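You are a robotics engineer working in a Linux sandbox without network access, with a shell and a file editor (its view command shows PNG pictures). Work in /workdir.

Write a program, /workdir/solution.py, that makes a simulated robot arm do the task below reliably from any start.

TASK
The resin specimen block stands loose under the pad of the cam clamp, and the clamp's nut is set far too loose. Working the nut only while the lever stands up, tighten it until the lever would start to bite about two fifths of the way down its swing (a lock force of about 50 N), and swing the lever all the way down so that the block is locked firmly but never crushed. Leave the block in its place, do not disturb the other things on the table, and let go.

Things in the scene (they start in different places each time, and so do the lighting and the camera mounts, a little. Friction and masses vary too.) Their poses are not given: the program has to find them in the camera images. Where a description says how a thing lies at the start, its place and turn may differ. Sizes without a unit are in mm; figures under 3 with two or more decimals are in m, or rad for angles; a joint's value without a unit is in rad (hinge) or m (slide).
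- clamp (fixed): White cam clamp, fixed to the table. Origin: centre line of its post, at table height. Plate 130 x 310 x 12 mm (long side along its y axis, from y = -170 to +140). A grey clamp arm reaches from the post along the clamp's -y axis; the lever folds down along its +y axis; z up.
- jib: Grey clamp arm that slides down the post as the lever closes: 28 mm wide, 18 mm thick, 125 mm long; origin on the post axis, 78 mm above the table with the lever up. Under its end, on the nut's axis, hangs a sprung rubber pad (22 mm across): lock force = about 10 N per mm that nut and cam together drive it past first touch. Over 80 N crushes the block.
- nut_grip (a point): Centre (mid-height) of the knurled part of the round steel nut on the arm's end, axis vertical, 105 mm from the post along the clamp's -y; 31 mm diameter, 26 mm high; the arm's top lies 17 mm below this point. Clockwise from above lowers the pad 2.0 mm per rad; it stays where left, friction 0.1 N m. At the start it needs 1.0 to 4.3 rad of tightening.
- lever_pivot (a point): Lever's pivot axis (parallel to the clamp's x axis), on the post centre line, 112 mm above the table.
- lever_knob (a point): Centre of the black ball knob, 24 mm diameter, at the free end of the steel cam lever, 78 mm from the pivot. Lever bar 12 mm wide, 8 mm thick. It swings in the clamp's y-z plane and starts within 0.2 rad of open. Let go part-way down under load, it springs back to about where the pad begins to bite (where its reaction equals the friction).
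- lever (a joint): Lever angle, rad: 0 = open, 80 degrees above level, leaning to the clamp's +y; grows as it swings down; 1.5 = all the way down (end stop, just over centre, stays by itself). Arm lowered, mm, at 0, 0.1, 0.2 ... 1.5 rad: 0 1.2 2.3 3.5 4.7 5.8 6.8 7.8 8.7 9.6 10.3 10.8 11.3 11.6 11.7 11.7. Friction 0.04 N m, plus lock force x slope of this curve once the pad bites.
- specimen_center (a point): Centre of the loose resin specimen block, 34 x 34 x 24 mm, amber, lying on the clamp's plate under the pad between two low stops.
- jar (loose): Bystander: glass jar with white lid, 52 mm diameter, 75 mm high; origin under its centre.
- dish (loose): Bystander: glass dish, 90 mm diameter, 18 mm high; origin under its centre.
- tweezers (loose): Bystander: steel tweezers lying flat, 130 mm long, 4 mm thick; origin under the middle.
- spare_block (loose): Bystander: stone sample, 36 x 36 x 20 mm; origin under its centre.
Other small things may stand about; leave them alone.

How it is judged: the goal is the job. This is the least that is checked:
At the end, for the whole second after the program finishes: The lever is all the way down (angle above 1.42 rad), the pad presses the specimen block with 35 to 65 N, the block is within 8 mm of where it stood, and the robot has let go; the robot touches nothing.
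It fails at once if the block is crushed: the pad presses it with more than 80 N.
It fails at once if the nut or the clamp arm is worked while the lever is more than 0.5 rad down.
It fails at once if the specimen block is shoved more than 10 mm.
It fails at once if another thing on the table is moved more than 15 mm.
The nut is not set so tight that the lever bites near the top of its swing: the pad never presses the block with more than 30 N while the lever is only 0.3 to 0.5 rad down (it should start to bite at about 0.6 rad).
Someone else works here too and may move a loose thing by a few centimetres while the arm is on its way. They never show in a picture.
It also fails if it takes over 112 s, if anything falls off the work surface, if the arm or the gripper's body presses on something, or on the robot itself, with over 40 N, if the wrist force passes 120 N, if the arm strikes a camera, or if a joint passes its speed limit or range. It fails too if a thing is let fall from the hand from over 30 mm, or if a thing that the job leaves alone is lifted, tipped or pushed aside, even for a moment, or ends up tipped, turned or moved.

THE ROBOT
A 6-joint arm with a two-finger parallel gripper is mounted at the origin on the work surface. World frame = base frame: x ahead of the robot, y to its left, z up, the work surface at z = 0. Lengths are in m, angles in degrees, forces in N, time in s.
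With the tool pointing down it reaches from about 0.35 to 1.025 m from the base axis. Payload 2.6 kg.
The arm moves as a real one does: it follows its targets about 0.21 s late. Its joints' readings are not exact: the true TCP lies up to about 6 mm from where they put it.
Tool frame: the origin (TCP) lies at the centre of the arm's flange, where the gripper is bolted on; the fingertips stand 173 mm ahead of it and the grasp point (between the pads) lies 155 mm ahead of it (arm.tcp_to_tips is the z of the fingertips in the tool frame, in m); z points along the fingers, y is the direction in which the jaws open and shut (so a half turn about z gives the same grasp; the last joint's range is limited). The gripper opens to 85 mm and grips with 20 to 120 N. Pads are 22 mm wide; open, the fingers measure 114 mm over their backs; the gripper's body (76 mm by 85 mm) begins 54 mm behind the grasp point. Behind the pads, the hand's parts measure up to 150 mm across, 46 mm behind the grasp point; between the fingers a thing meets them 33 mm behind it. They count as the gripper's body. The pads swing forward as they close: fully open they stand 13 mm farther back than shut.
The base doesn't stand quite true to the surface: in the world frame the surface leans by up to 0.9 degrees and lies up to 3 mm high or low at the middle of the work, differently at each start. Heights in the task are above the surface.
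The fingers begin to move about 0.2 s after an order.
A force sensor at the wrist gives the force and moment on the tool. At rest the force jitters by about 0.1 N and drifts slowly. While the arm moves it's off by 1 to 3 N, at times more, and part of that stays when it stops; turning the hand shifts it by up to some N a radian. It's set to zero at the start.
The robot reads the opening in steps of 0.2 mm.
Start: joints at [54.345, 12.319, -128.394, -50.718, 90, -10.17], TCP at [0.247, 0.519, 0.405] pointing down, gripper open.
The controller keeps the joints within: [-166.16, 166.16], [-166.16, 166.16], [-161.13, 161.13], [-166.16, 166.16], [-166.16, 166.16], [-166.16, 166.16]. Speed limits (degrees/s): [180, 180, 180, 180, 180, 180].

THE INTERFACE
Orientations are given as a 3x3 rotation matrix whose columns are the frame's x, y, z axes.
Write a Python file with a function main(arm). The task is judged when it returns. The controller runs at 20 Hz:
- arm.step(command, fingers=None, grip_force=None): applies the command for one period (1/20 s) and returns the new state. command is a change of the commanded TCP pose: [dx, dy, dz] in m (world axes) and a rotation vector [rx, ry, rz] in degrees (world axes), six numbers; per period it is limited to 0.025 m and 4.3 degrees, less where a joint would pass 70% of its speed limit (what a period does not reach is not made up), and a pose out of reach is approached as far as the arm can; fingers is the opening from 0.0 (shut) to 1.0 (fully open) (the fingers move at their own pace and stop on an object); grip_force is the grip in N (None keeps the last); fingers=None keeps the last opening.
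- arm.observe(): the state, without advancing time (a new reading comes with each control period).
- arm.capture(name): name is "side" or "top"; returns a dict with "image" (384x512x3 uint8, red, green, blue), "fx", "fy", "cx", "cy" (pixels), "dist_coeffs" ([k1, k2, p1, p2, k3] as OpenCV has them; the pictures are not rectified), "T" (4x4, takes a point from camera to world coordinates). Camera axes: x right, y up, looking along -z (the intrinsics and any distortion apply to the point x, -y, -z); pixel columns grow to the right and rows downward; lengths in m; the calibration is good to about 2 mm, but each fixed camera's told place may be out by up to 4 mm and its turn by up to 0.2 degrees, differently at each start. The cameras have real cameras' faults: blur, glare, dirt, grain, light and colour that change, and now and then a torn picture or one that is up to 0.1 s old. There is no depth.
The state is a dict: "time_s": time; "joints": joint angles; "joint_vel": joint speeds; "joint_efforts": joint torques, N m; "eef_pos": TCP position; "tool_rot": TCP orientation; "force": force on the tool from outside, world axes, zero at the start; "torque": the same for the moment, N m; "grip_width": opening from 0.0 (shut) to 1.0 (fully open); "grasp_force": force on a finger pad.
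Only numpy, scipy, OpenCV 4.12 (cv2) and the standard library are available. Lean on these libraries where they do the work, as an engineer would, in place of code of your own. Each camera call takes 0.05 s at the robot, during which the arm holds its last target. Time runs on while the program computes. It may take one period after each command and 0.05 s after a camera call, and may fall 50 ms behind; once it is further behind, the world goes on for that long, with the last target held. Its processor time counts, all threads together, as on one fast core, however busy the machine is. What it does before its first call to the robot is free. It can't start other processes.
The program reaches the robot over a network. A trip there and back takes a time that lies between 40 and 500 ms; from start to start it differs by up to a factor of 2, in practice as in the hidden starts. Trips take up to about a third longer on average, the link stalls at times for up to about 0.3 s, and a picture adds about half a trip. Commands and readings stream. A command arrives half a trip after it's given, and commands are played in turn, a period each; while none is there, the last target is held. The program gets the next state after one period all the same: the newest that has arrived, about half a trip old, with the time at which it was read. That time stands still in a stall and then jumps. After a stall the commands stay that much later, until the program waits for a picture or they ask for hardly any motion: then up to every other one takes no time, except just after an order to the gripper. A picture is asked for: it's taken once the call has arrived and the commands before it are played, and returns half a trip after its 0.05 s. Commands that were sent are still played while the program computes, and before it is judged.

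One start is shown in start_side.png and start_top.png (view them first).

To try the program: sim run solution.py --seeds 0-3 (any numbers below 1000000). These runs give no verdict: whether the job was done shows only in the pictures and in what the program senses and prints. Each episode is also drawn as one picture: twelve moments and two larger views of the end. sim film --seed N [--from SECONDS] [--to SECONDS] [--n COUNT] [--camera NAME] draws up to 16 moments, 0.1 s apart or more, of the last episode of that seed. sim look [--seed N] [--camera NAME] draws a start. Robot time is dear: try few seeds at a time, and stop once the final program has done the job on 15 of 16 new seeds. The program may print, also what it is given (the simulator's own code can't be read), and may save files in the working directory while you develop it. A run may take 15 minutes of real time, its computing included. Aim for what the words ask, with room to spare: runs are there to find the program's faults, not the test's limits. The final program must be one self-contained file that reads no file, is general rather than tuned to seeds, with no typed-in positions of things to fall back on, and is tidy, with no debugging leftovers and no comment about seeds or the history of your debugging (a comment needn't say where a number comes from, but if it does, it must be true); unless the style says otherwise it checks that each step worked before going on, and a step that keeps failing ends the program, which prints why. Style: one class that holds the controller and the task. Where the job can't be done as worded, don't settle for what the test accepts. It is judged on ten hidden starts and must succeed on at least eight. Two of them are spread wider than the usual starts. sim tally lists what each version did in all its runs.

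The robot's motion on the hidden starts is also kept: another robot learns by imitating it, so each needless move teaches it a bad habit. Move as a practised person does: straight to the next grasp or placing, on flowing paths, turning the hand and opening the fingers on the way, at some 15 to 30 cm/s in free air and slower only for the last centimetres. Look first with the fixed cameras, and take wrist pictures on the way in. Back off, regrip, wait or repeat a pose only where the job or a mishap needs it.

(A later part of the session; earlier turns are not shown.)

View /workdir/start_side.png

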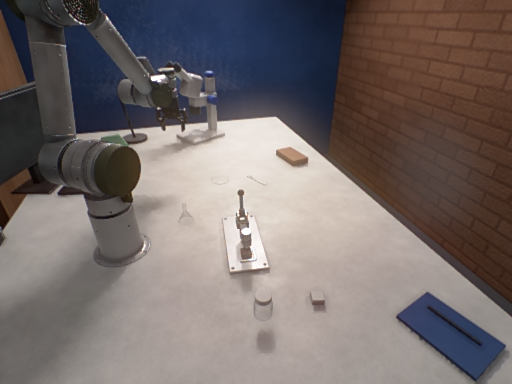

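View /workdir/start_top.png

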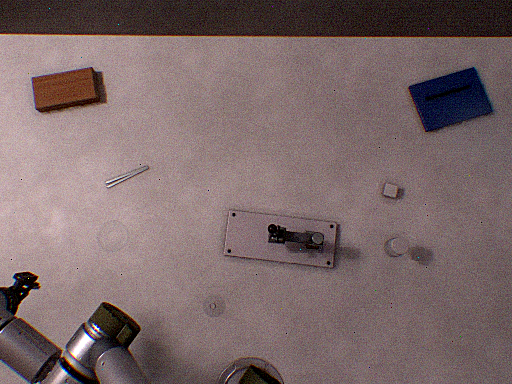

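```bash
cd /workdir; cat > dev/log.py <<'E'
import sys,pickle,numpy as np
from scipy.spatial.transform import Rotation as Ro
np.set_printoptions(precision=1,suppress=True,linewidth=200,floatmode='fixed',sign=' ')
d=pickle.load(open(sys.argv[1],'rb'));k=int(sys.argv[2]);tags=sys.argv[3:]
for i,(tag,t,R,f,s) in enumerate(d['log']):
    if i%k or (tags and tag not in tags):continue
    p=t+R@[0,0,.158];m=s['eef_pos']+s['tool_rot']@[0,0,.158]
    print(f"{tag:7s}{s['time_s']:6.2f} c",(p-d['o'])*1e3,'m-c',(m-p)*1e3,'r',Ro.from_matrix(s['tool_rot']@R.T).as_rotvec(degrees=True),'Ft',s['force']@s['tool_rot'],'Mz %.2f'%s['torque'][2],'w %.1f g %.0f'%(s['grip_width']*85,s['grasp_force']))
E
python3 dev/log.py data/e1_593.pkl 4; python3 -c "
import pickle
for f in ('593','656'):
  d=pickle.load(open(f'data/e1_{f}.pkl','rb'));print(d['log'][0][4])"
```

```bash
cd /workdir; python3 dev/log.py data/e1_656.pkl 4 close probe turn open closek swing release
```

```text
0        0.00 c [-348.4  517.3  240.0] m-c [ 0.0  0.0  0.0] r [-0.0 -0.0 -0.0] Ft [ 0.0  0.0  0.0] Mz 0.00 w 84.9 g 0
go       0.62 c [-344.5  509.5  240.2] m-c [-4.0  7.6 -0.6] r [-0.0  0.0  0.6] Ft [-0.3 -0.1  0.8] Mz 0.00 w 84.9 g 0
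go       0.82 c [-333.4  487.5  240.9] m-c [-14.2  29.1  -1.0] r [-0.0  0.1  2.4] Ft [-0.3 -0.7  1.4] Mz 0.00 w 78.4 g 0
go       1.02 c [-316.4  453.4  242.1] m-c [-23.0  52.0   2.9] r [ 0.4 -0.3  4.1] Ft [ 0.9  0.5  0.9] Mz 0.02 w 63.8 g 0
go       1.23 c [-294.4  409.6  243.5] m-c [-31.0  70.1   4.2] r [ 0.6 -0.4  5.6] Ft [ 0.3  0.4  0.6] Mz -0.01 w 63.8 g 0
go       1.43 c [-268.6  358.1  245.2] m-c [-37.8  84.7   4.2] r [ 0.6 -0.5  6.8] Ft [ 0.3  0.7  1.6] Mz -0.02 w 63.8 g 0
go       1.62 c [-240.1  301.1  247.0] m-c [-42.9  95.7   4.2] r [ 0.6 -0.5  7.7] Ft [ 1.0  0.9 -0.2] Mz 0.01 w 63.8 g 0
go       1.82 c [-209.9  240.9  249.0] m-c [-46.0 103.1   4.6] r [ 0.5 -0.7  8.3] Ft [ 0.8  1.6  0.5] Mz 0.01 w 63.8 g 0
go       2.02 c [-179.2  179.6  251.0] m-c [-46.3 107.2   6.0] r [ 0.6 -1.1  8.6] Ft [ 1.5  2.5  1.0] Mz -0.03 w 63.8 g 0
go       2.23 c [-149.0  119.4  253.0] m-c [-45.9 106.8   6.3] r [ 0.4 -1.2  8.6] Ft [ 0.9  2.7  0.2] Mz -0.02 w 63.8 g 0
go       2.43 c [-120.4   62.4  254.8] m-c [-45.8  99.4   4.6] r [ 0.2 -1.0  8.0] Ft [ 1.6  3.4  2.5] Mz -0.02 w 63.8 g 0
go       2.62 c [-94.6  10.9 256.5] m-c [-43.1  94.2   7.1] r [ 0.0 -1.3  7.6] Ft [ 2.3  4.5  0.7] Mz -0.01 w 63.8 g 0
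go       2.83 c [-72.6 -32.9 257.9] m-c [-37.7  82.3   7.6] r [-0.2 -1.3  6.6] Ft [ 2.9  4.1  0.5] Mz -0.06 w 63.8 g 0
go       3.02 c [-55.6 -67.0 259.0] m-c [-30.5  66.9   8.0] r [-0.3 -1.3  5.3] Ft [ 3.0  5.6 -0.4] Mz -0.05 w 63.8 g 0
go       3.22 c [-44.6 -89.0 259.7] m-c [-22.2  49.2   8.4] r [-0.3 -1.3  3.9] Ft [ 3.3  5.8  0.1] Mz -0.04 w 63.8 g 0
go       3.42 c [-40.6 -96.8 260.0] m-c [-9.1 25.1  7.6] r [-0.1 -1.0  1.9] Ft [ 3.8  5.5  0.4] Mz -0.04 w 63.8 g 0
go       3.63 c [-40.6 -96.8 247.5] m-c [  0.4   7.2  19.2] r [-0.0 -0.9  0.4] Ft [ 3.8  5.7  1.4] Mz -0.05 w 63.8 g 0
go       3.83 c [-40.6 -96.8 217.8] m-c [  2.3   3.1  44.9] r [ 0.1 -0.7  0.1] Ft [ 3.6  4.9  1.3] Mz -0.04 w 63.8 g 0
go       4.03 c [-40.6 -96.8 182.2] m-c [  5.7   1.2  64.2] r [-0.0 -1.0  0.0] Ft [ 3.9  4.7  0.6] Mz -0.06 w 63.8 g 0
go       4.23 c [-40.6 -96.8 152.5] m-c [  6.1   1.0  60.9] r [ 0.0 -1.0  0.0] Ft [ 4.1  5.8  0.3] Mz -0.04 w 63.8 g 0
go       4.43 c [-40.6 -96.8 140.0] m-c [  5.9   1.0  39.2] r [ 0.0 -0.9  0.0] Ft [ 3.9  4.9  0.8] Mz -0.06 w 63.8 g 0
go       4.62 c [-40.6 -96.8 140.0] m-c [  5.4   1.1  15.2] r [ 0.1 -0.7  0.0] Ft [ 4.3  5.5  1.3] Mz -0.04 w 63.8 g 0
go       4.83 c [-40.6 -96.8 140.0] m-c [ 4.6  1.3  8.2] r [ 0.0 -0.9  0.0] Ft [ 4.1  5.1  0.9] Mz -0.07 w 63.8 g 0
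go       5.03 c [-40.6 -96.8 140.0] m-c [ 4.2  1.4  7.7] r [ 0.0 -1.0  0.0] Ft [ 4.1  5.1  0.7] Mz -0.07 w 63.8 g 0
go       5.22 c [-40.6 -96.8 140.0] m-c [ 3.8  1.4  7.2] r [ 0.0 -0.9 -0.0] Ft [ 4.2  5.2  0.7] Mz -0.05 w 63.8 g 0
go       5.42 c [-40.6 -96.8 140.0] m-c [ 3.6  1.5  6.9] r [ 0.0 -0.9 -0.0] Ft [ 4.1  5.3  0.6] Mz -0.06 w 63.8 g 0
go       5.62 c [-41.2 -97.0 134.9] m-c [  4.1   1.7  12.0] r [ 0.0 -0.9 -0.0] Ft [ 4.1  5.0  0.5] Mz -0.06 w 63.8 g 0
go       5.83 c [-42.4 -97.6 123.5] m-c [  5.5   2.1  22.2] r [ 0.0 -0.9 -0.0] Ft [ 4.2  5.3  0.3] Mz -0.06 w 63.8 g 0
go       6.03 c [-43.7 -98.1 112.2] m-c [  5.8   2.3  25.7] r [ 0.0 -0.9 -0.0] Ft [ 4.3  4.9  0.2] Mz -0.05 w 63.8 g 0
go       6.22 c [-44.3 -98.3 107.1] m-c [  4.9   2.2  19.2] r [ 0.1 -0.9 -0.0] Ft [ 3.8  5.6  0.7] Mz -0.05 w 63.8 g 0
go       6.42 c [-44.3 -98.3 107.1] m-c [ 3.8  1.8  9.8] r [ 0.1 -0.8 -0.0] Ft [ 3.8  5.2  1.1] Mz -0.07 w 63.8 g 0
go       6.62 c [-44.3 -98.3 107.1] m-c [ 3.7  1.6  7.3] r [ 0.1 -0.9 -0.0] Ft [ 4.0  5.1  0.5] Mz -0.07 w 63.8 g 0
go       6.83 c [-44.3 -98.3 107.1] m-c [ 3.7  1.6  7.1] r [ 0.1 -0.9 -0.0] Ft [ 4.0  4.9  0.4] Mz -0.05 w 63.8 g 0
go       7.03 c [-44.3 -98.3 107.1] m-c [ 3.7  1.6  6.9] r [ 0.1 -0.9 -0.0] Ft [ 4.3  5.1  0.7] Mz -0.06 w 63.8 g 0
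go       7.22 c [-44.3 -98.3 107.1] m-c [ 3.6  1.6  6.8] r [ 0.1 -0.9 -0.0] Ft [ 4.1  5.1  0.5] Mz -0.04 w 63.8 g 0
close    7.93 c [-44.3 -98.3 107.1] m-c [ 3.6  1.6  6.8] r [ 0.1 -0.9 -0.0] Ft [ 4.4  5.1  0.7] Mz -0.07 w 63.8 g 0
close    8.13 c [-44.3 -98.3 107.1] m-c [ 3.6  1.6  6.8] r [ 0.1 -0.9 -0.0] Ft [ 4.3  5.2  0.9] Mz -0.07 w 55.6 g 0
close    8.33 c [-44.3 -98.3 107.1] m-c [ 4.2 -2.3  8.0] r [-0.4 -1.0 -0.2] Ft [ 10.6  18.8   3.5] Mz 0.00 w 30.0 g 28
close    8.53 c [-44.3 -98.3 107.1] m-c [ 4.2 -2.3  8.1] r [-0.4 -1.0 -0.2] Ft [ 10.4  18.1   4.1] Mz 0.01 w 30.0 g 28
close    8.72 c [-44.3 -98.3 107.1] m-c [ 4.2 -2.3  8.1] r [-0.4 -1.0 -0.2] Ft [ 10.5  18.8   5.1] Mz 0.01 w 30.0 g 28
close    8.93 c [-44.3 -98.3 107.1] m-c [ 4.2 -2.3  8.1] r [-0.4 -1.0 -0.2] Ft [ 10.2  18.8   5.2] Mz 0.01 w 30.0 g 28
close    9.13 c [-44.3 -98.3 107.1] m-c [ 4.2 -2.3  8.1] r [-0.4 -1.0 -0.2] Ft [ 10.4  18.8   5.2] Mz -0.01 w 30.0 g 28
close    9.34 c [-44.3 -98.3 107.1] m-c [ 4.2 -2.3  8.1] r [-0.4 -1.0 -0.2] Ft [ 10.5  18.9   5.2] Mz 0.00 w 30.0 g 28
close    9.53 c [-44.3 -98.3 107.1] m-c [ 4.2 -2.3  8.1] r [-0.4 -1.0 -0.2] Ft [ 10.5  19.0   5.3] Mz -0.00 w 30.0 g 28
close    9.73 c [-44.3 -98.3 107.1] m-c [ 4.2 -2.3  8.1] r [-0.4 -1.0 -0.2] Ft [ 10.4  18.8   5.2] Mz 0.00 w 30.0 g 28
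close    9.93 c [-44.3 -98.3 107.1] m-c [ 4.2 -2.3  8.1] r [-0.4 -1.0 -0.2] Ft [ 10.3  18.8   5.3] Mz 0.01 w 30.0 g 28
close   10.13 c [-44.3 -98.3 107.1] m-c [ 4.2 -2.3  8.1] r [-0.4 -1.0 -0.2] Ft [ 10.5  19.1   5.2] Mz -0.01 w 30.0 g 28
probe   10.33 c [-44.1 -98.8 107.1] m-c [ 4.1 -1.8  8.1] r [-0.4 -1.0 -0.2] Ft [ 10.4  18.8   5.3] Mz -0.01 w 30.0 g 28
probe   10.53 c [ -43.8 -100.2  107.1] m-c [ 3.8 -0.3  8.1] r [-0.4 -1.0 -0.2] Ft [ 10.5  18.8   5.2] Mz 0.00 w 30.0 g 28
probe   10.73 c [ -43.8 -100.2  107.1] m-c [ 3.8 -0.4  8.1] r [-0.3 -1.0 -0.1] Ft [ 11.4  15.8   4.7] Mz -0.02 w 30.0 g 28
probe   10.93 c [ -43.8 -100.2  107.1] m-c [ 3.8 -0.5  8.1] r [-0.3 -1.1 -0.1] Ft [ 12.1  14.1   4.2] Mz -0.05 w 30.0 g 28
probe   11.13 c [ -43.8 -100.2  107.1] m-c [ 3.8 -0.5  8.1] r [-0.3 -1.1 -0.1] Ft [ 12.1  14.1   4.2] Mz -0.07 w 30.0 g 28
probe   11.33 c [ -43.8 -100.2  107.1] m-c [ 3.8 -0.5  8.1] r [-0.3 -1.1 -0.1] Ft [ 12.1  13.8   4.0] Mz -0.07 w 30.0 g 28
probe   11.53 c [-44.0 -99.2 107.1] m-c [ 4.0 -1.5  8.1] r [-0.3 -1.1 -0.1] Ft [ 11.9  13.9   3.7] Mz -0.07 w 30.0 g 28
probe   11.73 c [-44.7 -96.3 107.1] m-c [ 4.7 -4.4  8.1] r [-0.3 -1.1 -0.1] Ft [ 12.2  13.8   4.1] Mz -0.07 w 30.0 g 28
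probe   11.93 c [-44.7 -96.3 107.1] m-c [ 4.7 -4.4  8.1] r [-0.3 -1.1 -0.1] Ft [ 12.1  13.9   4.0] Mz -0.07 w 30.0 g 28
probe   12.13 c [-44.7 -96.3 107.1] m-c [ 4.7 -4.4  8.1] r [-0.3 -1.1 -0.1] Ft [ 11.5  13.6   5.1] Mz -0.06 w 30.0 g 28
probe   12.33 c [-44.7 -96.3 107.1] m-c [ 4.7 -4.4  8.1] r [-0.3 -1.1 -0.1] Ft [ 11.8  13.5   5.0] Mz -0.02 w 30.0 g 27
probe   12.53 c [-44.7 -96.3 107.1] m-c [ 4.7 -4.4  8.1] r [-0.3 -1.1 -0.1] Ft [ 11.6  13.4   5.1] Mz -0.02 w 30.0 g 27
probe   12.73 c [-44.6 -96.9 107.1] m-c [ 4.6 -3.9  8.1] r [-0.3 -1.1 -0.1] Ft [ 11.4  13.4   5.2] Mz -0.03 w 30.0 g 27
probe   12.93 c [-44.3 -98.3 107.1] m-c [ 4.2 -2.4  8.1] r [-0.3 -1.1 -0.1] Ft [ 11.4  13.3   5.2] Mz -0.04 w 30.0 g 27
probe   13.13 c [-44.3 -98.3 107.1] m-c [ 4.2 -2.4  8.1] r [-0.3 -1.1 -0.1] Ft [ 11.5  13.4   5.0] Mz -0.02 w 30.0 g 27
probe   13.33 c [-44.3 -98.3 107.1] m-c [ 4.2 -2.4  8.1] r [-0.3 -1.1 -0.1] Ft [ 11.5  13.4   5.3] Mz -0.02 w 30.0 g 27
probe   13.53 c [-44.3 -98.3 107.1] m-c [ 4.2 -2.4  8.1] r [-0.3 -1.1 -0.1] Ft [ 11.7  13.5   5.3] Mz -0.01 w 30.0 g 27
probe   13.73 c [-44.3 -98.3 107.1] m-c [ 4.2 -2.4  8.1] r [-0.3 -1.1 -0.1] Ft [ 11.7  13.5   5.0] Mz -0.03 w 30.0 g 27
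probe   13.93 c [-43.8 -98.2 107.1] m-c [ 3.7 -2.5  8.1] r [-0.3 -1.1 -0.1] Ft [ 11.7  13.3   5.0] Mz -0.03 w 30.0 g 27
probe   14.13 c [-42.3 -97.8 107.1] m-c [ 2.3 -2.9  8.1] r [-0.3 -1.1 -0.1] Ft [ 11.7  13.5   5.2] Mz -0.03 w 30.0 g 27
probe   14.34 c [-42.3 -97.8 107.1] m-c [ 2.3 -2.9  8.0] r [-0.3 -1.1 -0.1] Ft [ 10.4  13.0   2.3] Mz -0.02 w 30.0 g 28
probe   14.53 c [-42.3 -97.8 107.1] m-c [ 2.3 -2.9  8.0] r [-0.3 -1.1 -0.1] Ft [ 10.2  12.8   0.4] Mz -0.02 w 30.0 g 28
probe   14.74 c [-42.3 -97.8 107.1] m-c [ 2.4 -2.9  7.9] r [-0.3 -1.1 -0.1] Ft [  8.5  11.9   0.1] Mz -0.03 w 30.0 g 28
probe   14.93 c [-42.3 -97.8 107.1] m-c [ 2.4 -2.9  7.9] r [-0.3 -1.1 -0.1] Ft [ 8.5 11.9 -0.1] Mz -0.03 w 30.0 g 28
probe   15.13 c [-43.3 -98.1 107.1] m-c [ 3.4 -2.7  7.9] r [-0.3 -1.1 -0.1] Ft [ 8.6 11.9 -0.2] Mz -0.03 w 30.0 g 28
probe   15.33 c [-46.2 -98.8 107.1] m-c [ 6.3 -2.0  7.9] r [-0.3 -1.1 -0.1] Ft [ 8.6 11.8 -0.1] Mz -0.03 w 30.0 g 28
probe   15.54 c [-46.2 -98.8 107.1] m-c [ 6.3 -2.0  7.9] r [-0.3 -1.1 -0.1] Ft [ 8.8 12.0 -0.1] Mz -0.01 w 30.0 g 28
probe   15.74 c [-46.2 -98.8 107.1] m-c [ 6.1 -1.9  8.1] r [-0.3 -1.1 -0.1] Ft [ 15.6  15.8   5.2] Mz -0.04 w 30.0 g 28
probe   15.93 c [-46.2 -98.8 107.1] m-c [ 6.0 -1.9  8.1] r [-0.3 -1.2 -0.1] Ft [ 16.7  16.2   6.2] Mz -0.05 w 30.0 g 27
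probe   16.13 c [-46.2 -98.8 107.1] m-c [ 6.0 -1.9  8.1] r [-0.3 -1.2 -0.1] Ft [ 16.6  16.4   6.5] Mz -0.06 w 30.0 g 27
probe   16.33 c [-45.7 -98.6 107.1] m-c [ 5.5 -2.0  8.1] r [-0.3 -1.2 -0.1] Ft [ 16.6  16.4   6.5] Mz -0.07 w 30.0 g 27
probe   16.53 c [-44.3 -98.3 107.1] m-c [ 4.1 -2.4  8.1] r [-0.3 -1.2 -0.1] Ft [ 16.5  16.4   6.4] Mz -0.04 w 30.0 g 27
probe   16.73 c [-44.3 -98.3 107.1] m-c [ 4.1 -2.4  8.1] r [-0.3 -1.2 -0.1] Ft [ 16.8  16.3   6.4] Mz -0.05 w 30.0 g 27
probe   16.93 c [-44.3 -98.3 107.1] m-c [ 4.1 -2.4  8.1] r [-0.3 -1.2 -0.1] Ft [ 16.8  16.4   6.4] Mz -0.07 w 30.0 g 27
probe   17.14 c [-44.3 -98.3 107.1] m-c [ 4.1 -2.4  8.1] r [-0.3 -1.2 -0.1] Ft [ 16.8  16.2   6.5] Mz -0.05 w 30.0 g 27
probe   17.33 c [-44.3 -98.3 107.1] m-c [ 4.1 -2.4  8.1] r [-0.3 -1.2 -0.1] Ft [ 16.7  16.3   6.6] Mz -0.05 w 30.0 g 27
turn    17.53 c [-44.3 -98.3 107.1] m-c [ 4.1 -2.4  8.1] r [-0.3 -1.2  0.2] Ft [ 16.8  16.4   6.7] Mz -0.05 w 30.0 g 27
turn    17.73 c [-44.3 -98.3 107.1] m-c [ 4.1 -2.4  8.1] r [-0.3 -1.2  2.5] Ft [ 16.8  16.3   6.7] Mz -0.05 w 30.0 g 27
turn    17.93 c [-44.3 -98.3 107.1] m-c [ 4.1 -2.4  8.1] r [-0.4 -1.1  6.2] Ft [ 17.0  16.1   6.3] Mz 0.02 w 30.0 g 27
turn    18.13 c [-44.3 -98.3 107.1] m-c [ 4.1 -2.4  8.1] r [-0.4 -1.1  9.7] Ft [ 17.5  15.8   6.5] Mz 0.01 w 30.0 g 27
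turn    18.33 c [-44.3 -98.3 107.1] m-c [ 4.1 -2.4  8.1] r [-0.4 -1.1 12.8] Ft [ 19.4  15.3   6.5] Mz 0.01 w 30.0 g 27
turn    18.53 c [-44.3 -98.3 107.1] m-c [ 4.1 -2.4  8.1] r [-0.5 -1.1 15.3] Ft [ 20.9  13.6   6.4] Mz 0.02 w 30.0 g 27
turn    18.73 c [-44.3 -98.3 107.1] m-c [ 4.1 -2.4  8.1] r [-0.5 -1.1 17.3] Ft [ 23.4  10.6   6.9] Mz -0.01 w 30.0 g 27
turn    18.93 c [-44.3 -98.3 107.1] m-c [ 4.1 -2.4  8.1] r [-0.5 -1.1 18.8] Ft [ 25.7   6.2   7.8] Mz -0.01 w 30.0 g 27
turn    19.13 c [-44.3 -98.3 107.1] m-c [ 4.1 -2.4  8.2] r [-0.6 -1.1 19.7] Ft [ 26.7   2.0   7.3] Mz -0.01 w 30.0 g 27
turn    19.33 c [-44.3 -98.3 107.1] m-c [ 4.1 -2.5  8.2] r [-0.6 -1.0 20.1] Ft [26.5 -3.0  8.1] Mz -0.01 w 30.0 g 27
turn    19.53 c [-44.3 -98.3 107.1] m-c [ 4.0 -2.5  8.2] r [-0.7 -1.0 20.0] Ft [25.6 -8.5  6.9] Mz 0.00 w 30.0 g 27
turn    19.73 c [-44.3 -98.3 107.1] m-c [ 4.1 -2.5  8.1] r [-0.7 -0.9 19.4] Ft [ 23.2 -11.7   2.7] Mz -0.01 w 30.0 g 28
turn    19.94 c [-44.3 -98.3 107.1] m-c [ 4.1 -2.5  7.9] r [-0.7 -0.8 17.8] Ft [ 20.9 -14.9  -0.3] Mz 0.01 w 30.0 g 28
turn    20.13 c [-44.3 -98.3 107.1] m-c [ 4.1 -2.5  7.5] r [-0.6 -0.7 16.5] Ft [ 19.5 -19.6  -0.2] Mz -0.02 w 30.0 g 28
turn    20.33 c [-44.3 -98.3 107.1] m-c [ 4.0 -2.5  7.5] r [-0.6 -0.6 14.3] Ft [ 17.1 -24.3   3.0] Mz -0.01 w 30.0 g 28
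turn    20.53 c [-44.3 -98.3 107.1] m-c [ 4.0 -2.5  7.5] r [-0.5 -0.5 11.5] Ft [ 14.1 -28.0   5.1] Mz -0.03 w 30.0 g 28
turn    20.73 c [-44.3 -98.3 107.1] m-c [ 3.9 -2.5  7.6] r [-0.5 -0.5  8.2] Ft [ 10.9 -30.2   7.3] Mz -0.02 w 30.0 g 28
turn    20.94 c [-44.3 -98.3 107.1] m-c [ 3.9 -2.5  7.7] r [-0.4 -0.4  4.2] Ft [  8.8 -31.6   7.5] Mz -0.03 w 30.0 g 28
turn    21.13 c [-44.3 -98.3 107.1] m-c [ 3.9 -2.5  7.8] r [-0.4 -0.4  1.3] Ft [  6.6 -32.0   7.4] Mz -0.04 w 30.0 g 28
turn    21.33 c [-44.3 -98.3 107.1] m-c [ 3.9 -2.5  7.8] r [-0.4 -0.4  0.3] Ft [  6.1 -32.4   7.2] Mz -0.03 w 30.0 g 28
turn    21.53 c [-44.3 -98.3 107.1] m-c [ 3.9 -2.5  7.8] r [-0.4 -0.4  0.1] Ft [  5.9 -31.9   7.1] Mz -0.02 w 30.0 g 28
turn    21.73 c [-44.3 -98.3 107.1] m-c [ 3.9 -2.5  7.8] r [-0.4 -0.4  0.0] Ft [  6.0 -32.0   7.4] Mz 0.00 w 30.0 g 28
turn    21.93 c [-44.3 -98.3 107.1] m-c [ 3.9 -2.5  7.9] r [-0.4 -0.4  0.0] Ft [  6.0 -32.1   7.1] Mz -0.03 w 30.0 g 28
open    22.43 c [-44.3 -98.3 107.1] m-c [ 3.9 -2.5  7.8] r [-0.4 -0.4  0.0] Ft [  5.9 -32.2   7.0] Mz -0.01 w 30.0 g 28
open    22.62 c [-44.3 -98.3 107.1] m-c [ 0.9 -2.0  5.9] r [-0.5  0.1  0.1] Ft [12.5 -5.0 -1.7] Mz -0.10 w 38.3 g 1
open    22.82 c [-44.3 -98.3 107.1] m-c [-1.3 -2.3  4.5] r [-0.6  0.6 -0.1] Ft [14.4 -3.2  1.4] Mz -0.12 w 59.5 g 0
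open    23.02 c [-44.3 -98.3 107.1] m-c [-0.8 -1.1  6.0] r [-0.7  0.5 -0.0] Ft [14.9 -3.5  0.7] Mz -0.11 w 59.5 g 0
open    23.23 c [-44.3 -98.3 107.1] m-c [-0.6 -0.5  6.5] r [-0.7  0.5  0.0] Ft [15.1 -3.6  0.6] Mz -0.12 w 59.5 g 0
open    23.43 c [-44.3 -98.3 107.1] m-c [-0.7 -0.4  6.5] r [-0.7  0.5  0.0] Ft [15.0 -3.8  0.7] Mz -0.12 w 59.5 g 0
go2     23.62 c [-43.9 -97.8 118.4] m-c [-1.1 -0.8 -4.8] r [-0.7  0.5  0.0] Ft [15.1 -3.7  0.8] Mz -0.10 w 59.5 g 0
go2     23.82 c [-42.8 -96.7 146.7] m-c [ -2.9  -1.6 -31.0] r [-0.7  0.7 -0.0] Ft [14.7 -4.1  1.1] Mz -0.13 w 59.5 g 0
go2     24.02 c [-41.5 -95.2 183.5] m-c [ -3.2  -2.5 -49.9] r [-0.7  0.6 -0.0] Ft [14.5 -3.2  1.4] Mz -0.11 w 59.5 g 0
go2     24.23 c [-40.1 -93.8 220.4] m-c [ -3.3  -2.8 -56.0] r [-0.7  0.6 -0.0] Ft [14.9 -4.2  0.5] Mz -0.12 w 59.5 g 0
go2     24.42 c [-39.1 -92.7 248.7] m-c [ -2.9  -2.5 -49.0] r [-0.7  0.5  0.0] Ft [15.1 -3.6  0.4] Mz -0.12 w 59.5 g 0
go2     24.63 c [-38.7 -92.2 260.0] m-c [ -2.0  -1.4 -23.0] r [-0.8  0.4  0.0] Ft [14.7 -3.4  0.7] Mz -0.11 w 59.5 g 0
go2     24.82 c [-36.3 -86.4 259.4] m-c [-3.8 -6.3  0.0] r [ 0.8 -0.3  0.0] Ft [14.9 -3.4  0.8] Mz -0.12 w 59.5 g 0
go2     25.02 c [-29.9 -71.2 257.7] m-c [ -9.3 -20.1   7.6] r [ 4.5 -1.7 -0.1] Ft [15.4 -4.0  1.3] Mz -0.13 w 59.5 g 0
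go2     25.23 c [-20.8 -49.6 255.4] m-c [-13.4 -32.7  13.4] r [ 7.8 -3.5 -0.1] Ft [15.7 -4.5  0.6] Mz -0.11 w 59.5 g 0
go2     25.43 c [-10.5 -24.9 252.8] m-c [-17.0 -40.2  13.6] r [10.1 -4.2 -0.1] Ft [15.2 -3.4  2.5] Mz -0.09 w 59.5 g 0
go2     25.62 c [ -0.1  -0.2 250.1] m-c [-18.1 -42.3  13.7] r [10.8 -4.4 -0.1] Ft [15.4 -3.5  2.8] Mz -0.10 w 59.5 g 0
go2     25.82 c [   9.0   21.4  247.8] m-c [-16.8 -39.1  13.3] r [10.1 -4.0 -0.2] Ft [14.7 -3.4  3.7] Mz -0.08 w 59.5 g 0
go2     26.02 c [  15.4   36.6  246.2] m-c [-13.2 -30.3  12.4] r [ 7.8 -3.1 -0.2] Ft [14.1 -3.3  4.5] Mz -0.06 w 59.5 g 0
go2     26.23 c [  17.8   42.4  245.5] m-c [ -7.3 -16.0  10.9] r [ 4.0 -1.5 -0.1] Ft [13.5 -3.4  5.0] Mz -0.05 w 59.5 g 0
go2     26.43 c [  17.3   41.2  235.2] m-c [-1.5 -2.1 19.8] r [ 0.6 -0.2 -0.1] Ft [12.9 -3.9  5.6] Mz -0.03 w 59.5 g 0
go2     26.62 c [  16.4   39.0  215.9] m-c [  1.1   2.9  36.0] r [-0.5  0.3 -0.1] Ft [13.5 -3.5  5.1] Mz -0.04 w 59.5 g 0
go2     26.82 c [  15.9   37.8  205.5] m-c [  2.6   3.5  33.3] r [-0.7  0.3 -0.0] Ft [13.6 -3.2  5.5] Mz -0.03 w 59.5 g 0
go2     26.92 c [  15.9   37.8  205.5] m-c [  0.8   3.1  23.2] r [-0.8  0.5 -0.0] Ft [12.6 -3.4  6.0] Mz -0.03 w 59.5 g 0
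go2     27.23 c [  15.9   37.8  205.5] m-c [ 0.1  0.9  9.4] r [-0.8  0.4 -0.1] Ft [13.0 -3.5  5.5] Mz -0.03 w 59.5 g 0
go2     27.43 c [  15.9   37.8  205.5] m-c [ 0.2  0.1  8.9] r [-0.8  0.4 -0.1] Ft [12.9 -3.7  5.5] Mz -0.03 w 59.5 g 0
go2     27.62 c [  15.9   37.8  205.5] m-c [ 0.1 -0.1  8.5] r [-0.8  0.4 -0.1] Ft [13.1 -3.8  5.4] Mz -0.04 w 59.5 g 0
go2     27.82 c [  15.9   37.8  205.5] m-c [ 0.0 -0.1  8.4] r [-0.8  0.4 -0.1] Ft [13.1 -3.5  5.5] Mz -0.03 w 59.5 g 0
go2     28.02 c [  14.7   35.1  199.9] m-c [  1.2   2.6  14.0] r [-0.8  0.4 -0.1] Ft [12.9 -3.7  5.5] Mz -0.04 w 59.5 g 0
go2     28.23 c [  12.3   29.5  188.3] m-c [  3.6   7.8  24.9] r [-0.7  0.4 -0.1] Ft [13.2 -3.5  5.2] Mz -0.02 w 59.5 g 0
go2     28.42 c [  10.3   24.8  178.7] m-c [  4.1   9.2  27.8] r [-0.8  0.4 -0.1] Ft [13.6 -3.1  5.1] Mz -0.04 w 59.5 g 0
go2     28.42 c [  10.0   24.1  177.1] m-c [  4.4  10.0  29.4] r [-0.8  0.4 -0.1] Ft [13.6 -3.1  5.1] Mz -0.04 w 59.5 g 0
go2     28.83 c [  10.0   24.1  177.1] m-c [  0.8   1.8  12.3] r [-0.8  0.5 -0.1] Ft [12.9 -3.6  5.6] Mz -0.03 w 59.5 g 0
go2     29.02 c [  10.0   24.1  177.1] m-c [ 0.2  0.5  9.6] r [-0.8  0.5 -0.1] Ft [12.8 -3.5  5.3] Mz -0.06 w 59.5 g 0
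go2     29.23 c [  10.0   24.1  177.1] m-c [ 0.1  0.0  8.6] r [-0.8  0.4 -0.1] Ft [13.3 -3.5  5.9] Mz -0.03 w 59.5 g 0
closek  29.96 c [  10.0   24.1  177.1] m-c [-0.0 -0.1  8.3] r [-0.8  0.4 -0.1] Ft [13.0 -3.7  5.6] Mz -0.03 w 59.5 g 0
closek  30.15 c [  10.0   24.1  177.1] m-c [ 0.0 -0.1  8.3] r [-0.8  0.4 -0.1] Ft [13.3 -3.6  5.7] Mz -0.03 w 59.5 g 0
closek  30.36 c [  10.0   24.1  177.1] m-c [-0.0 -0.1  8.3] r [-0.8  0.4 -0.1] Ft [13.2 -3.6  5.8] Mz -0.03 w 36.4 g 0
closek  30.56 c [  10.0   24.1  177.1] m-c [ 1.8 -2.0  9.5] r [-1.0  0.2 -0.1] Ft [ 12.7 -13.6   4.6] Mz 1.12 w 22.3 g 26
closek  30.76 c [  10.0   24.1  177.1] m-c [ 1.7 -2.2  9.7] r [-1.0  0.2 -0.1] Ft [ 10.8 -15.0   8.7] Mz 1.31 w 22.3 g 26
closek  30.97 c [  10.0   24.1  177.1] m-c [ 1.7 -2.1  9.6] r [-1.0  0.2 -0.1] Ft [ 11.0 -15.1   8.5] Mz 1.35 w 22.3 g 26
closek  31.16 c [  10.0   24.1  177.1] m-c [ 1.7 -2.1  9.6] r [-1.0  0.2 -0.1] Ft [ 11.2 -15.2   8.4] Mz 1.35 w 22.3 g 26
closek  31.36 c [  10.0   24.1  177.1] m-c [ 1.7 -2.1  9.6] r [-1.0  0.2 -0.1] Ft [ 11.4 -15.3   8.4] Mz 1.35 w 22.3 g 26
closek  31.56 c [  10.0   24.1  177.1] m-c [ 1.7 -2.1  9.6] r [-1.0  0.2 -0.1] Ft [ 11.3 -15.3   8.4] Mz 1.34 w 22.3 g 26
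closek  31.77 c [  10.0   24.1  177.1] m-c [ 1.7 -2.1  9.6] r [-1.0  0.2 -0.1] Ft [ 11.2 -15.3   8.5] Mz 1.35 w 22.3 g 26
swing   31.96 c [  10.1   24.2  177.1] m-c [ 1.6 -2.2  9.7] r [-1.0  0.2 -0.1] Ft [ 11.2 -15.3   8.6] Mz 1.35 w 22.3 g 26
swing   32.16 c [  10.8   25.9  176.4] m-c [ 0.9 -4.0 10.4] r [-1.0  0.2 -0.1] Ft [ 11.3 -15.2   8.3] Mz 1.35 w 22.3 g 26
swing   32.36 c [  12.3   29.6  174.7] m-c [-0.6 -7.6 12.0] r [-1.0  0.2 -0.1] Ft [ 12.8 -13.8   5.7] Mz 1.13 w 22.3 g 26
swing   32.56 c [  14.5   34.7  172.0] m-c [ -2.1 -11.7  14.1] r [-1.0  0.2 -0.0] Ft [16.2 -6.5 -3.1] Mz 0.19 w 22.3 g 27
swing   32.76 c [  17.0   40.7  168.0] m-c [ -2.8 -13.8  16.0] r [-1.0  0.2  0.0] Ft [16.6 -3.1 -3.5] Mz -0.25 w 22.3 g 27
swing   32.96 c [  19.6   46.9  162.9] m-c [ -3.2 -14.8  18.0] r [-1.1  0.2  0.0] Ft [16.0 -3.7 -1.5] Mz -0.18 w 22.3 g 27
swing   33.16 c [  22.1   52.8  156.7] m-c [ -3.2 -14.8  19.6] r [-1.1  0.2  0.0] Ft [15.2 -3.8 -1.5] Mz -0.14 w 22.3 g 27
swing   33.36 c [  24.2   58.0  149.9] m-c [ -2.9 -14.0  20.7] r [-1.1  0.2  0.0] Ft [15.0 -4.6 -0.7] Mz 0.02 w 22.3 g 27
swing   33.56 c [  26.0   62.2  143.0] m-c [ -2.3 -12.3  20.8] r [-1.1  0.3 -0.1] Ft [ 15.9 -10.4   4.8] Mz 0.79 w 22.3 g 26
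swing   33.76 c [  27.3   65.3  136.6] m-c [ -1.8 -10.7  20.5] r [-1.2  0.5 -0.0] Ft [ 16.0 -12.9   4.3] Mz 1.11 w 22.3 g 27
swing   33.96 c [  28.2   67.4  131.3] m-c [-1.2 -9.1 19.1] r [-1.3  0.5 -0.0] Ft [ 16.6 -13.9   3.8] Mz 1.24 w 22.3 g 27
swing   34.16 c [  28.7   68.5  127.7] m-c [-0.5 -7.6 16.5] r [-1.3  0.5 -0.0] Ft [ 16.8 -13.7   3.9] Mz 1.24 w 22.3 g 27
swing   34.36 c [  28.8   68.9  126.4] m-c [ 0.1 -6.2 13.0] r [-1.3  0.6 -0.0] Ft [ 16.3 -14.1   4.1] Mz 1.27 w 22.3 g 27
swing   34.56 c [  28.8   68.9  126.4] m-c [ 0.4 -5.3 10.0] r [-1.3  0.6 -0.0] Ft [ 16.3 -13.6   4.3] Mz 1.24 w 22.3 g 27
swing   34.76 c [  28.8   68.9  126.4] m-c [ 0.5 -5.1  9.1] r [-1.3  0.6 -0.0] Ft [ 16.5 -14.0   4.2] Mz 1.23 w 22.3 g 27
swing   34.96 c [  28.8   68.9  126.4] m-c [ 0.5 -5.0  9.0] r [-1.3  0.6 -0.0] Ft [ 16.7 -13.9   4.4] Mz 1.24 w 22.3 g 27
swing   35.16 c [  28.8   68.9  126.4] m-c [ 0.6 -5.0  9.0] r [-1.3  0.6 -0.0] Ft [ 16.7 -13.9   4.4] Mz 1.25 w 22.3 g 27
swing   35.37 c [  28.8   68.9  126.4] m-c [ 0.5 -5.0  9.0] r [-1.3  0.6 -0.0] Ft [ 16.6 -13.8   4.1] Mz 1.24 w 22.3 g 27
swing   35.56 c [  28.8   68.9  126.4] m-c [ 0.5 -5.0  9.0] r [-1.3  0.6 -0.0] Ft [ 16.8 -13.7   4.4] Mz 1.24 w 22.3 g 27
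release 36.25 c [  28.8   68.9  126.4] m-c [ 0.5 -5.0  9.0] r [-1.3  0.6 -0.0] Ft [ 16.7 -13.8   4.3] Mz 1.25 w 22.3 g 27
release 36.46 c [  28.8   68.9  126.4] m-c [-1.7 -3.2  6.8] r [-0.8  0.9 -0.2] Ft [13.8 -3.2  6.5] Mz -0.06 w 30.6 g 0
release 36.67 c [  28.8   68.9  126.4] m-c [-2.2 -1.1  6.0] r [-0.8  0.9 -0.1] Ft [12.8 -3.2  6.2] Mz -0.06 w 61.2 g 0
release 36.86 c [  28.8   68.9  126.4] m-c [-1.3 -0.3  6.6] r [-0.8  0.7 -0.1] Ft [13.2 -3.5  5.6] Mz -0.05 w 84.8 g 0
release 37.06 c [  28.8   68.9  126.4] m-c [-0.7 -0.1  7.1] r [-0.8  0.6 -0.1] Ft [12.9 -3.7  5.5] Mz -0.03 w 84.9 g 0
release 37.26 c [  28.8   68.9  126.4] m-c [-0.4 -0.1  7.3] r [-0.8  0.6 -0.1] Ft [13.2 -3.7  5.3] Mz -0.03 w 84.9 g 0
release 37.46 c [  28.8   68.9  126.4] m-c [-0.4 -0.1  7.3] r [-0.8  0.5 -0.1] Ft [13.4 -3.7  5.4] Mz -0.05 w 84.9 g 0
release 37.66 c [  28.8   68.9  126.4] m-c [-0.3 -0.1  7.3] r [-0.8  0.5 -0.1] Ft [13.3 -3.8  5.7] Mz -0.03 w 84.9 g 0
release 37.86 c [  28.8   68.9  126.4] m-c [-0.3 -0.1  7.3] r [-0.8  0.5 -0.1] Ft [13.3 -3.6  5.7] Mz -0.05 w 84.9 g 0
away    38.57 c [  30.8   73.6  132.3] m-c [-2.0 -4.7  2.1] r [-0.8  0.5 -0.1] Ft [13.2 -3.8  5.4] Mz -0.04 w 84.9 g 0
away    38.77 c [  35.1   83.7  145.5] m-c [ -4.2 -13.5  -8.5] r [-0.7  0.1 -0.1] Ft [13.0 -4.2  5.5] Mz -0.02 w 84.9 g 0
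away    38.97 c [  39.3   93.9  158.7] m-c [ -6.6 -16.9 -13.4] r [-0.7  0.3 -0.1] Ft [12.7 -3.6  5.5] Mz -0.05 w 84.9 g 0
away    39.17 c [  41.3   98.6  164.7] m-c [ -4.2 -11.3  -6.1] r [-0.7  0.3 -0.1] Ft [12.8 -2.9  5.5] Mz -0.04 w 84.9 g 0
away    39.38 c [  41.3   98.6  164.7] m-c [-0.7 -2.8  5.0] r [-0.7  0.3 -0.1] Ft [13.2 -3.4  4.9] Mz -0.05 w 84.9 g 0
away    39.57 c [  41.3   98.6  164.7] m-c [-0.3 -0.6  7.5] r [-0.8  0.5 -0.1] Ft [12.9 -3.5  5.6] Mz -0.02 w 84.9 g 0
away    40.02 c [  40.9   97.7  166.3] m-c [ 0.3  0.6  6.6] r [-1.5  0.8 -0.1] Ft [13.0 -3.5  5.6] Mz -0.04 w 84.9 g 0
away    40.23 c [  38.5   91.8  178.0] m-c [ 2.6  6.8 -4.9] r [-6.4  2.9 -0.1] Ft [12.8 -3.5  5.8] Mz -0.03 w 84.9 g 0
away    40.42 c [  34.5   82.3  196.8] m-c [  6.4  16.8 -17.4] r [-12.2   5.2   0.0] Ft [12.7 -3.3  5.3] Mz -0.04 w 84.9 g 0
away    40.62 c [  30.0   71.6  217.9] m-c [  7.7  20.2 -25.0] r [-15.4   6.6  -0.0] Ft [13.3 -3.7  4.8] Mz -0.06 w 84.9 g 0
away    40.83 c [  26.0   62.1  236.7] m-c [  7.6  19.3 -24.4] r [-15.1   6.6  -0.1] Ft [14.3 -3.3  3.5] Mz -0.07 w 84.9 g 0
away    41.02 c [  23.6   56.2  248.3] m-c [  5.8  14.3 -15.6] r [-11.5   5.1  -0.1] Ft [14.4 -3.5  2.2] Mz -0.11 w 84.9 g 0
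away    41.23 c [  23.2   55.3  250.0] m-c [ 2.7  6.4 -0.4] r [-5.2  2.3 -0.1] Ft [15.3 -3.6  0.9] Mz -0.11 w 84.9 g 0
away    41.42 c [  23.2   55.3  250.0] m-c [ 1.1  1.9  8.1] r [-1.7  0.7  0.0] Ft [14.8 -4.0  0.7] Mz -0.12 w 84.9 g 0
away    41.62 c [  23.2   55.3  250.0] m-c [-0.0  0.5  7.2] r [-0.9  0.5  0.0] Ft [14.9 -3.6  1.0] Mz -0.10 w 84.9 g 0
away    42.08 c [  20.1   47.8  250.0] m-c [ 3.0  6.9  6.8] r [-0.7  0.5 -0.0] Ft [14.7 -3.4  0.8] Mz -0.10 w 84.9 g 0
away    42.27 c [  12.2   29.0  250.0] m-c [  9.7  23.4   6.5] r [-0.7  0.5  0.0] Ft [14.8 -3.8  0.8] Mz -0.13 w 84.9 g 0
away    42.48 c [   1.9    4.6  250.0] m-c [ 15.1  35.8   6.8] r [-0.7  0.5  0.0] Ft [15.0 -3.8  0.7] Mz -0.12 w 84.9 g 0
away    42.67 c [ -8.3 -19.8 250.0] m-c [ 17.0  40.1   7.0] r [-0.7  0.5 -0.0] Ft [14.7 -4.1  0.5] Mz -0.12 w 84.9 g 0
away    42.88 c [-16.2 -38.6 250.0] m-c [ 14.4  33.6   7.0] r [-0.7  0.5 -0.0] Ft [14.6 -3.5  1.1] Mz -0.11 w 84.9 g 0
away    43.08 c [-19.4 -46.1 250.0] m-c [  8.2  19.0   7.0] r [-0.7  0.5 -0.0] Ft [15.0 -3.4  0.5] Mz -0.12 w 84.9 g 0
away    43.27 c [-19.4 -46.1 250.0] m-c [ 2.2  4.8  7.0] r [-0.7  0.5 -0.0] Ft [15.6 -3.9  0.2] Mz -0.11 w 84.9 g 0
away    43.48 c [-19.4 -46.1 250.0] m-c [ 0.3  0.5  6.9] r [-0.7  0.5 -0.0] Ft [14.9 -3.5  0.6] Mz -0.12 w 84.9 g 0
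away    43.88 c [-19.2 -45.7 250.0] m-c [-0.3 -0.6  6.8] r [-1.1  0.7  0.0] Ft [15.0 -3.6  0.7] Mz -0.12 w 84.9 g 0
away    44.13 c [-18.1 -43.2 250.0] m-c [-1.4 -3.4  6.8] r [-4.3  2.0  0.0] Ft [15.1 -3.6  0.7] Mz -0.12 w 84.9 g 0
away    44.33 c [-16.4 -39.2 250.0] m-c [-3.1 -8.1  6.9] r [-9.2  4.0  0.0] Ft [15.4 -3.2  0.9] Mz -0.14 w 84.9 g 0
away    44.53 c [-14.5 -34.6 250.0] m-c [-4.1 -9.9  6.6] r [-12.1   5.2   0.0] Ft [14.5 -3.7  0.1] Mz -0.15 w 84.9 g 0
away    44.73 c [-12.8 -30.5 250.0] m-c [ -4.3 -10.5   6.3] r [-12.6   5.4   0.0] Ft [15.2 -3.6  0.2] Mz -0.14 w 84.9 g 0
away    44.93 c [-11.8 -28.0 250.0] m-c [-3.4 -8.8  7.5] r [-10.3   4.3   0.0] Ft [14.3 -3.7 -0.5] Mz -0.14 w 84.9 g 0
away    45.13 c [-11.6 -27.7 250.0] m-c [-1.4 -5.4 10.0] r [-5.8  2.1  0.0] Ft [14.8 -3.5 -2.6] Mz -0.17 w 84.9 g 0
away    45.33 c [-11.6 -27.7 250.0] m-c [-0.3 -2.6  9.6] r [-2.4  0.7  0.0] Ft [14.3 -3.6 -2.2] Mz -0.17 w 84.9 g 0
away    45.53 c [-11.6 -27.7 250.0] m-c [-0.1 -1.1  7.2] r [-1.1  0.4  0.0] Ft [14.5 -3.6 -2.5] Mz -0.19 w 84.9 g 0
{'time_s': 0.0, 'joints': array([  54.35346275,   12.64883395, -128.70201238,  -50.47178259,
         90.0024398 ,  -10.17062702]), 'joint_vel': array([-0.02627679,  0.464582  , -0.56159352,  0.45197962, -0.06821134,
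        0.00059046]), 'joint_efforts': array([-3.04802102e-01, -3.51375049e+01,  2.13979305e+01, -6.49075487e+00,
       -5.23580434e-03,  6.93109275e-03]), 'eef_pos': array([0.24629729, 0.51767235, 0.39795701]), 'tool_rot': array([[ 0.43006413,  0.90275372, -0.00897564],
       [ 0.90267217, -0.43014898, -0.01244248],
       [-0.01509336, -0.00275099, -0.9998823 ]]), 'force': array([0., 0., 0.]), 'torque': array([-8.73128462e-05, -1.22851964e-03,  7.43144307e-04]), 'grasp_force': 0.0, 'grip_width': 0.9991803278688525}
{'time_s': 0.0, 'joints': array([  54.35387398,   12.3203384 , -128.7273098 ,  -50.45564782,
         90.00167216,  -10.16986863]), 'joint_vel': array([-0.00278897,  0.03240155, -0.08374953,  0.0689997 ,  0.06980634,
        0.03271766]), 'joint_efforts': array([-7.89093102e-01, -5.66317562e+01,  2.18444583e+01, -6.50845664e+00,
        8.36238386e-03,  1.60683154e-02]), 'eef_pos': array([0.24594285, 0.51718357, 0.40091771]), 'tool_rot': array([[ 0.43010645,  0.90275794, -0.00604507],
       [ 0.90272095, -0.43014494, -0.00837924],
       [-0.01016469, -0.00185305, -0.99994662]]), 'force': array([0., 0., 0.]), 'torque': array([0.01423924, 0.00949228, 0.0053655 ]), 'grasp_force': 0.0, 'grip_width': 0.9991803278688525}
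```

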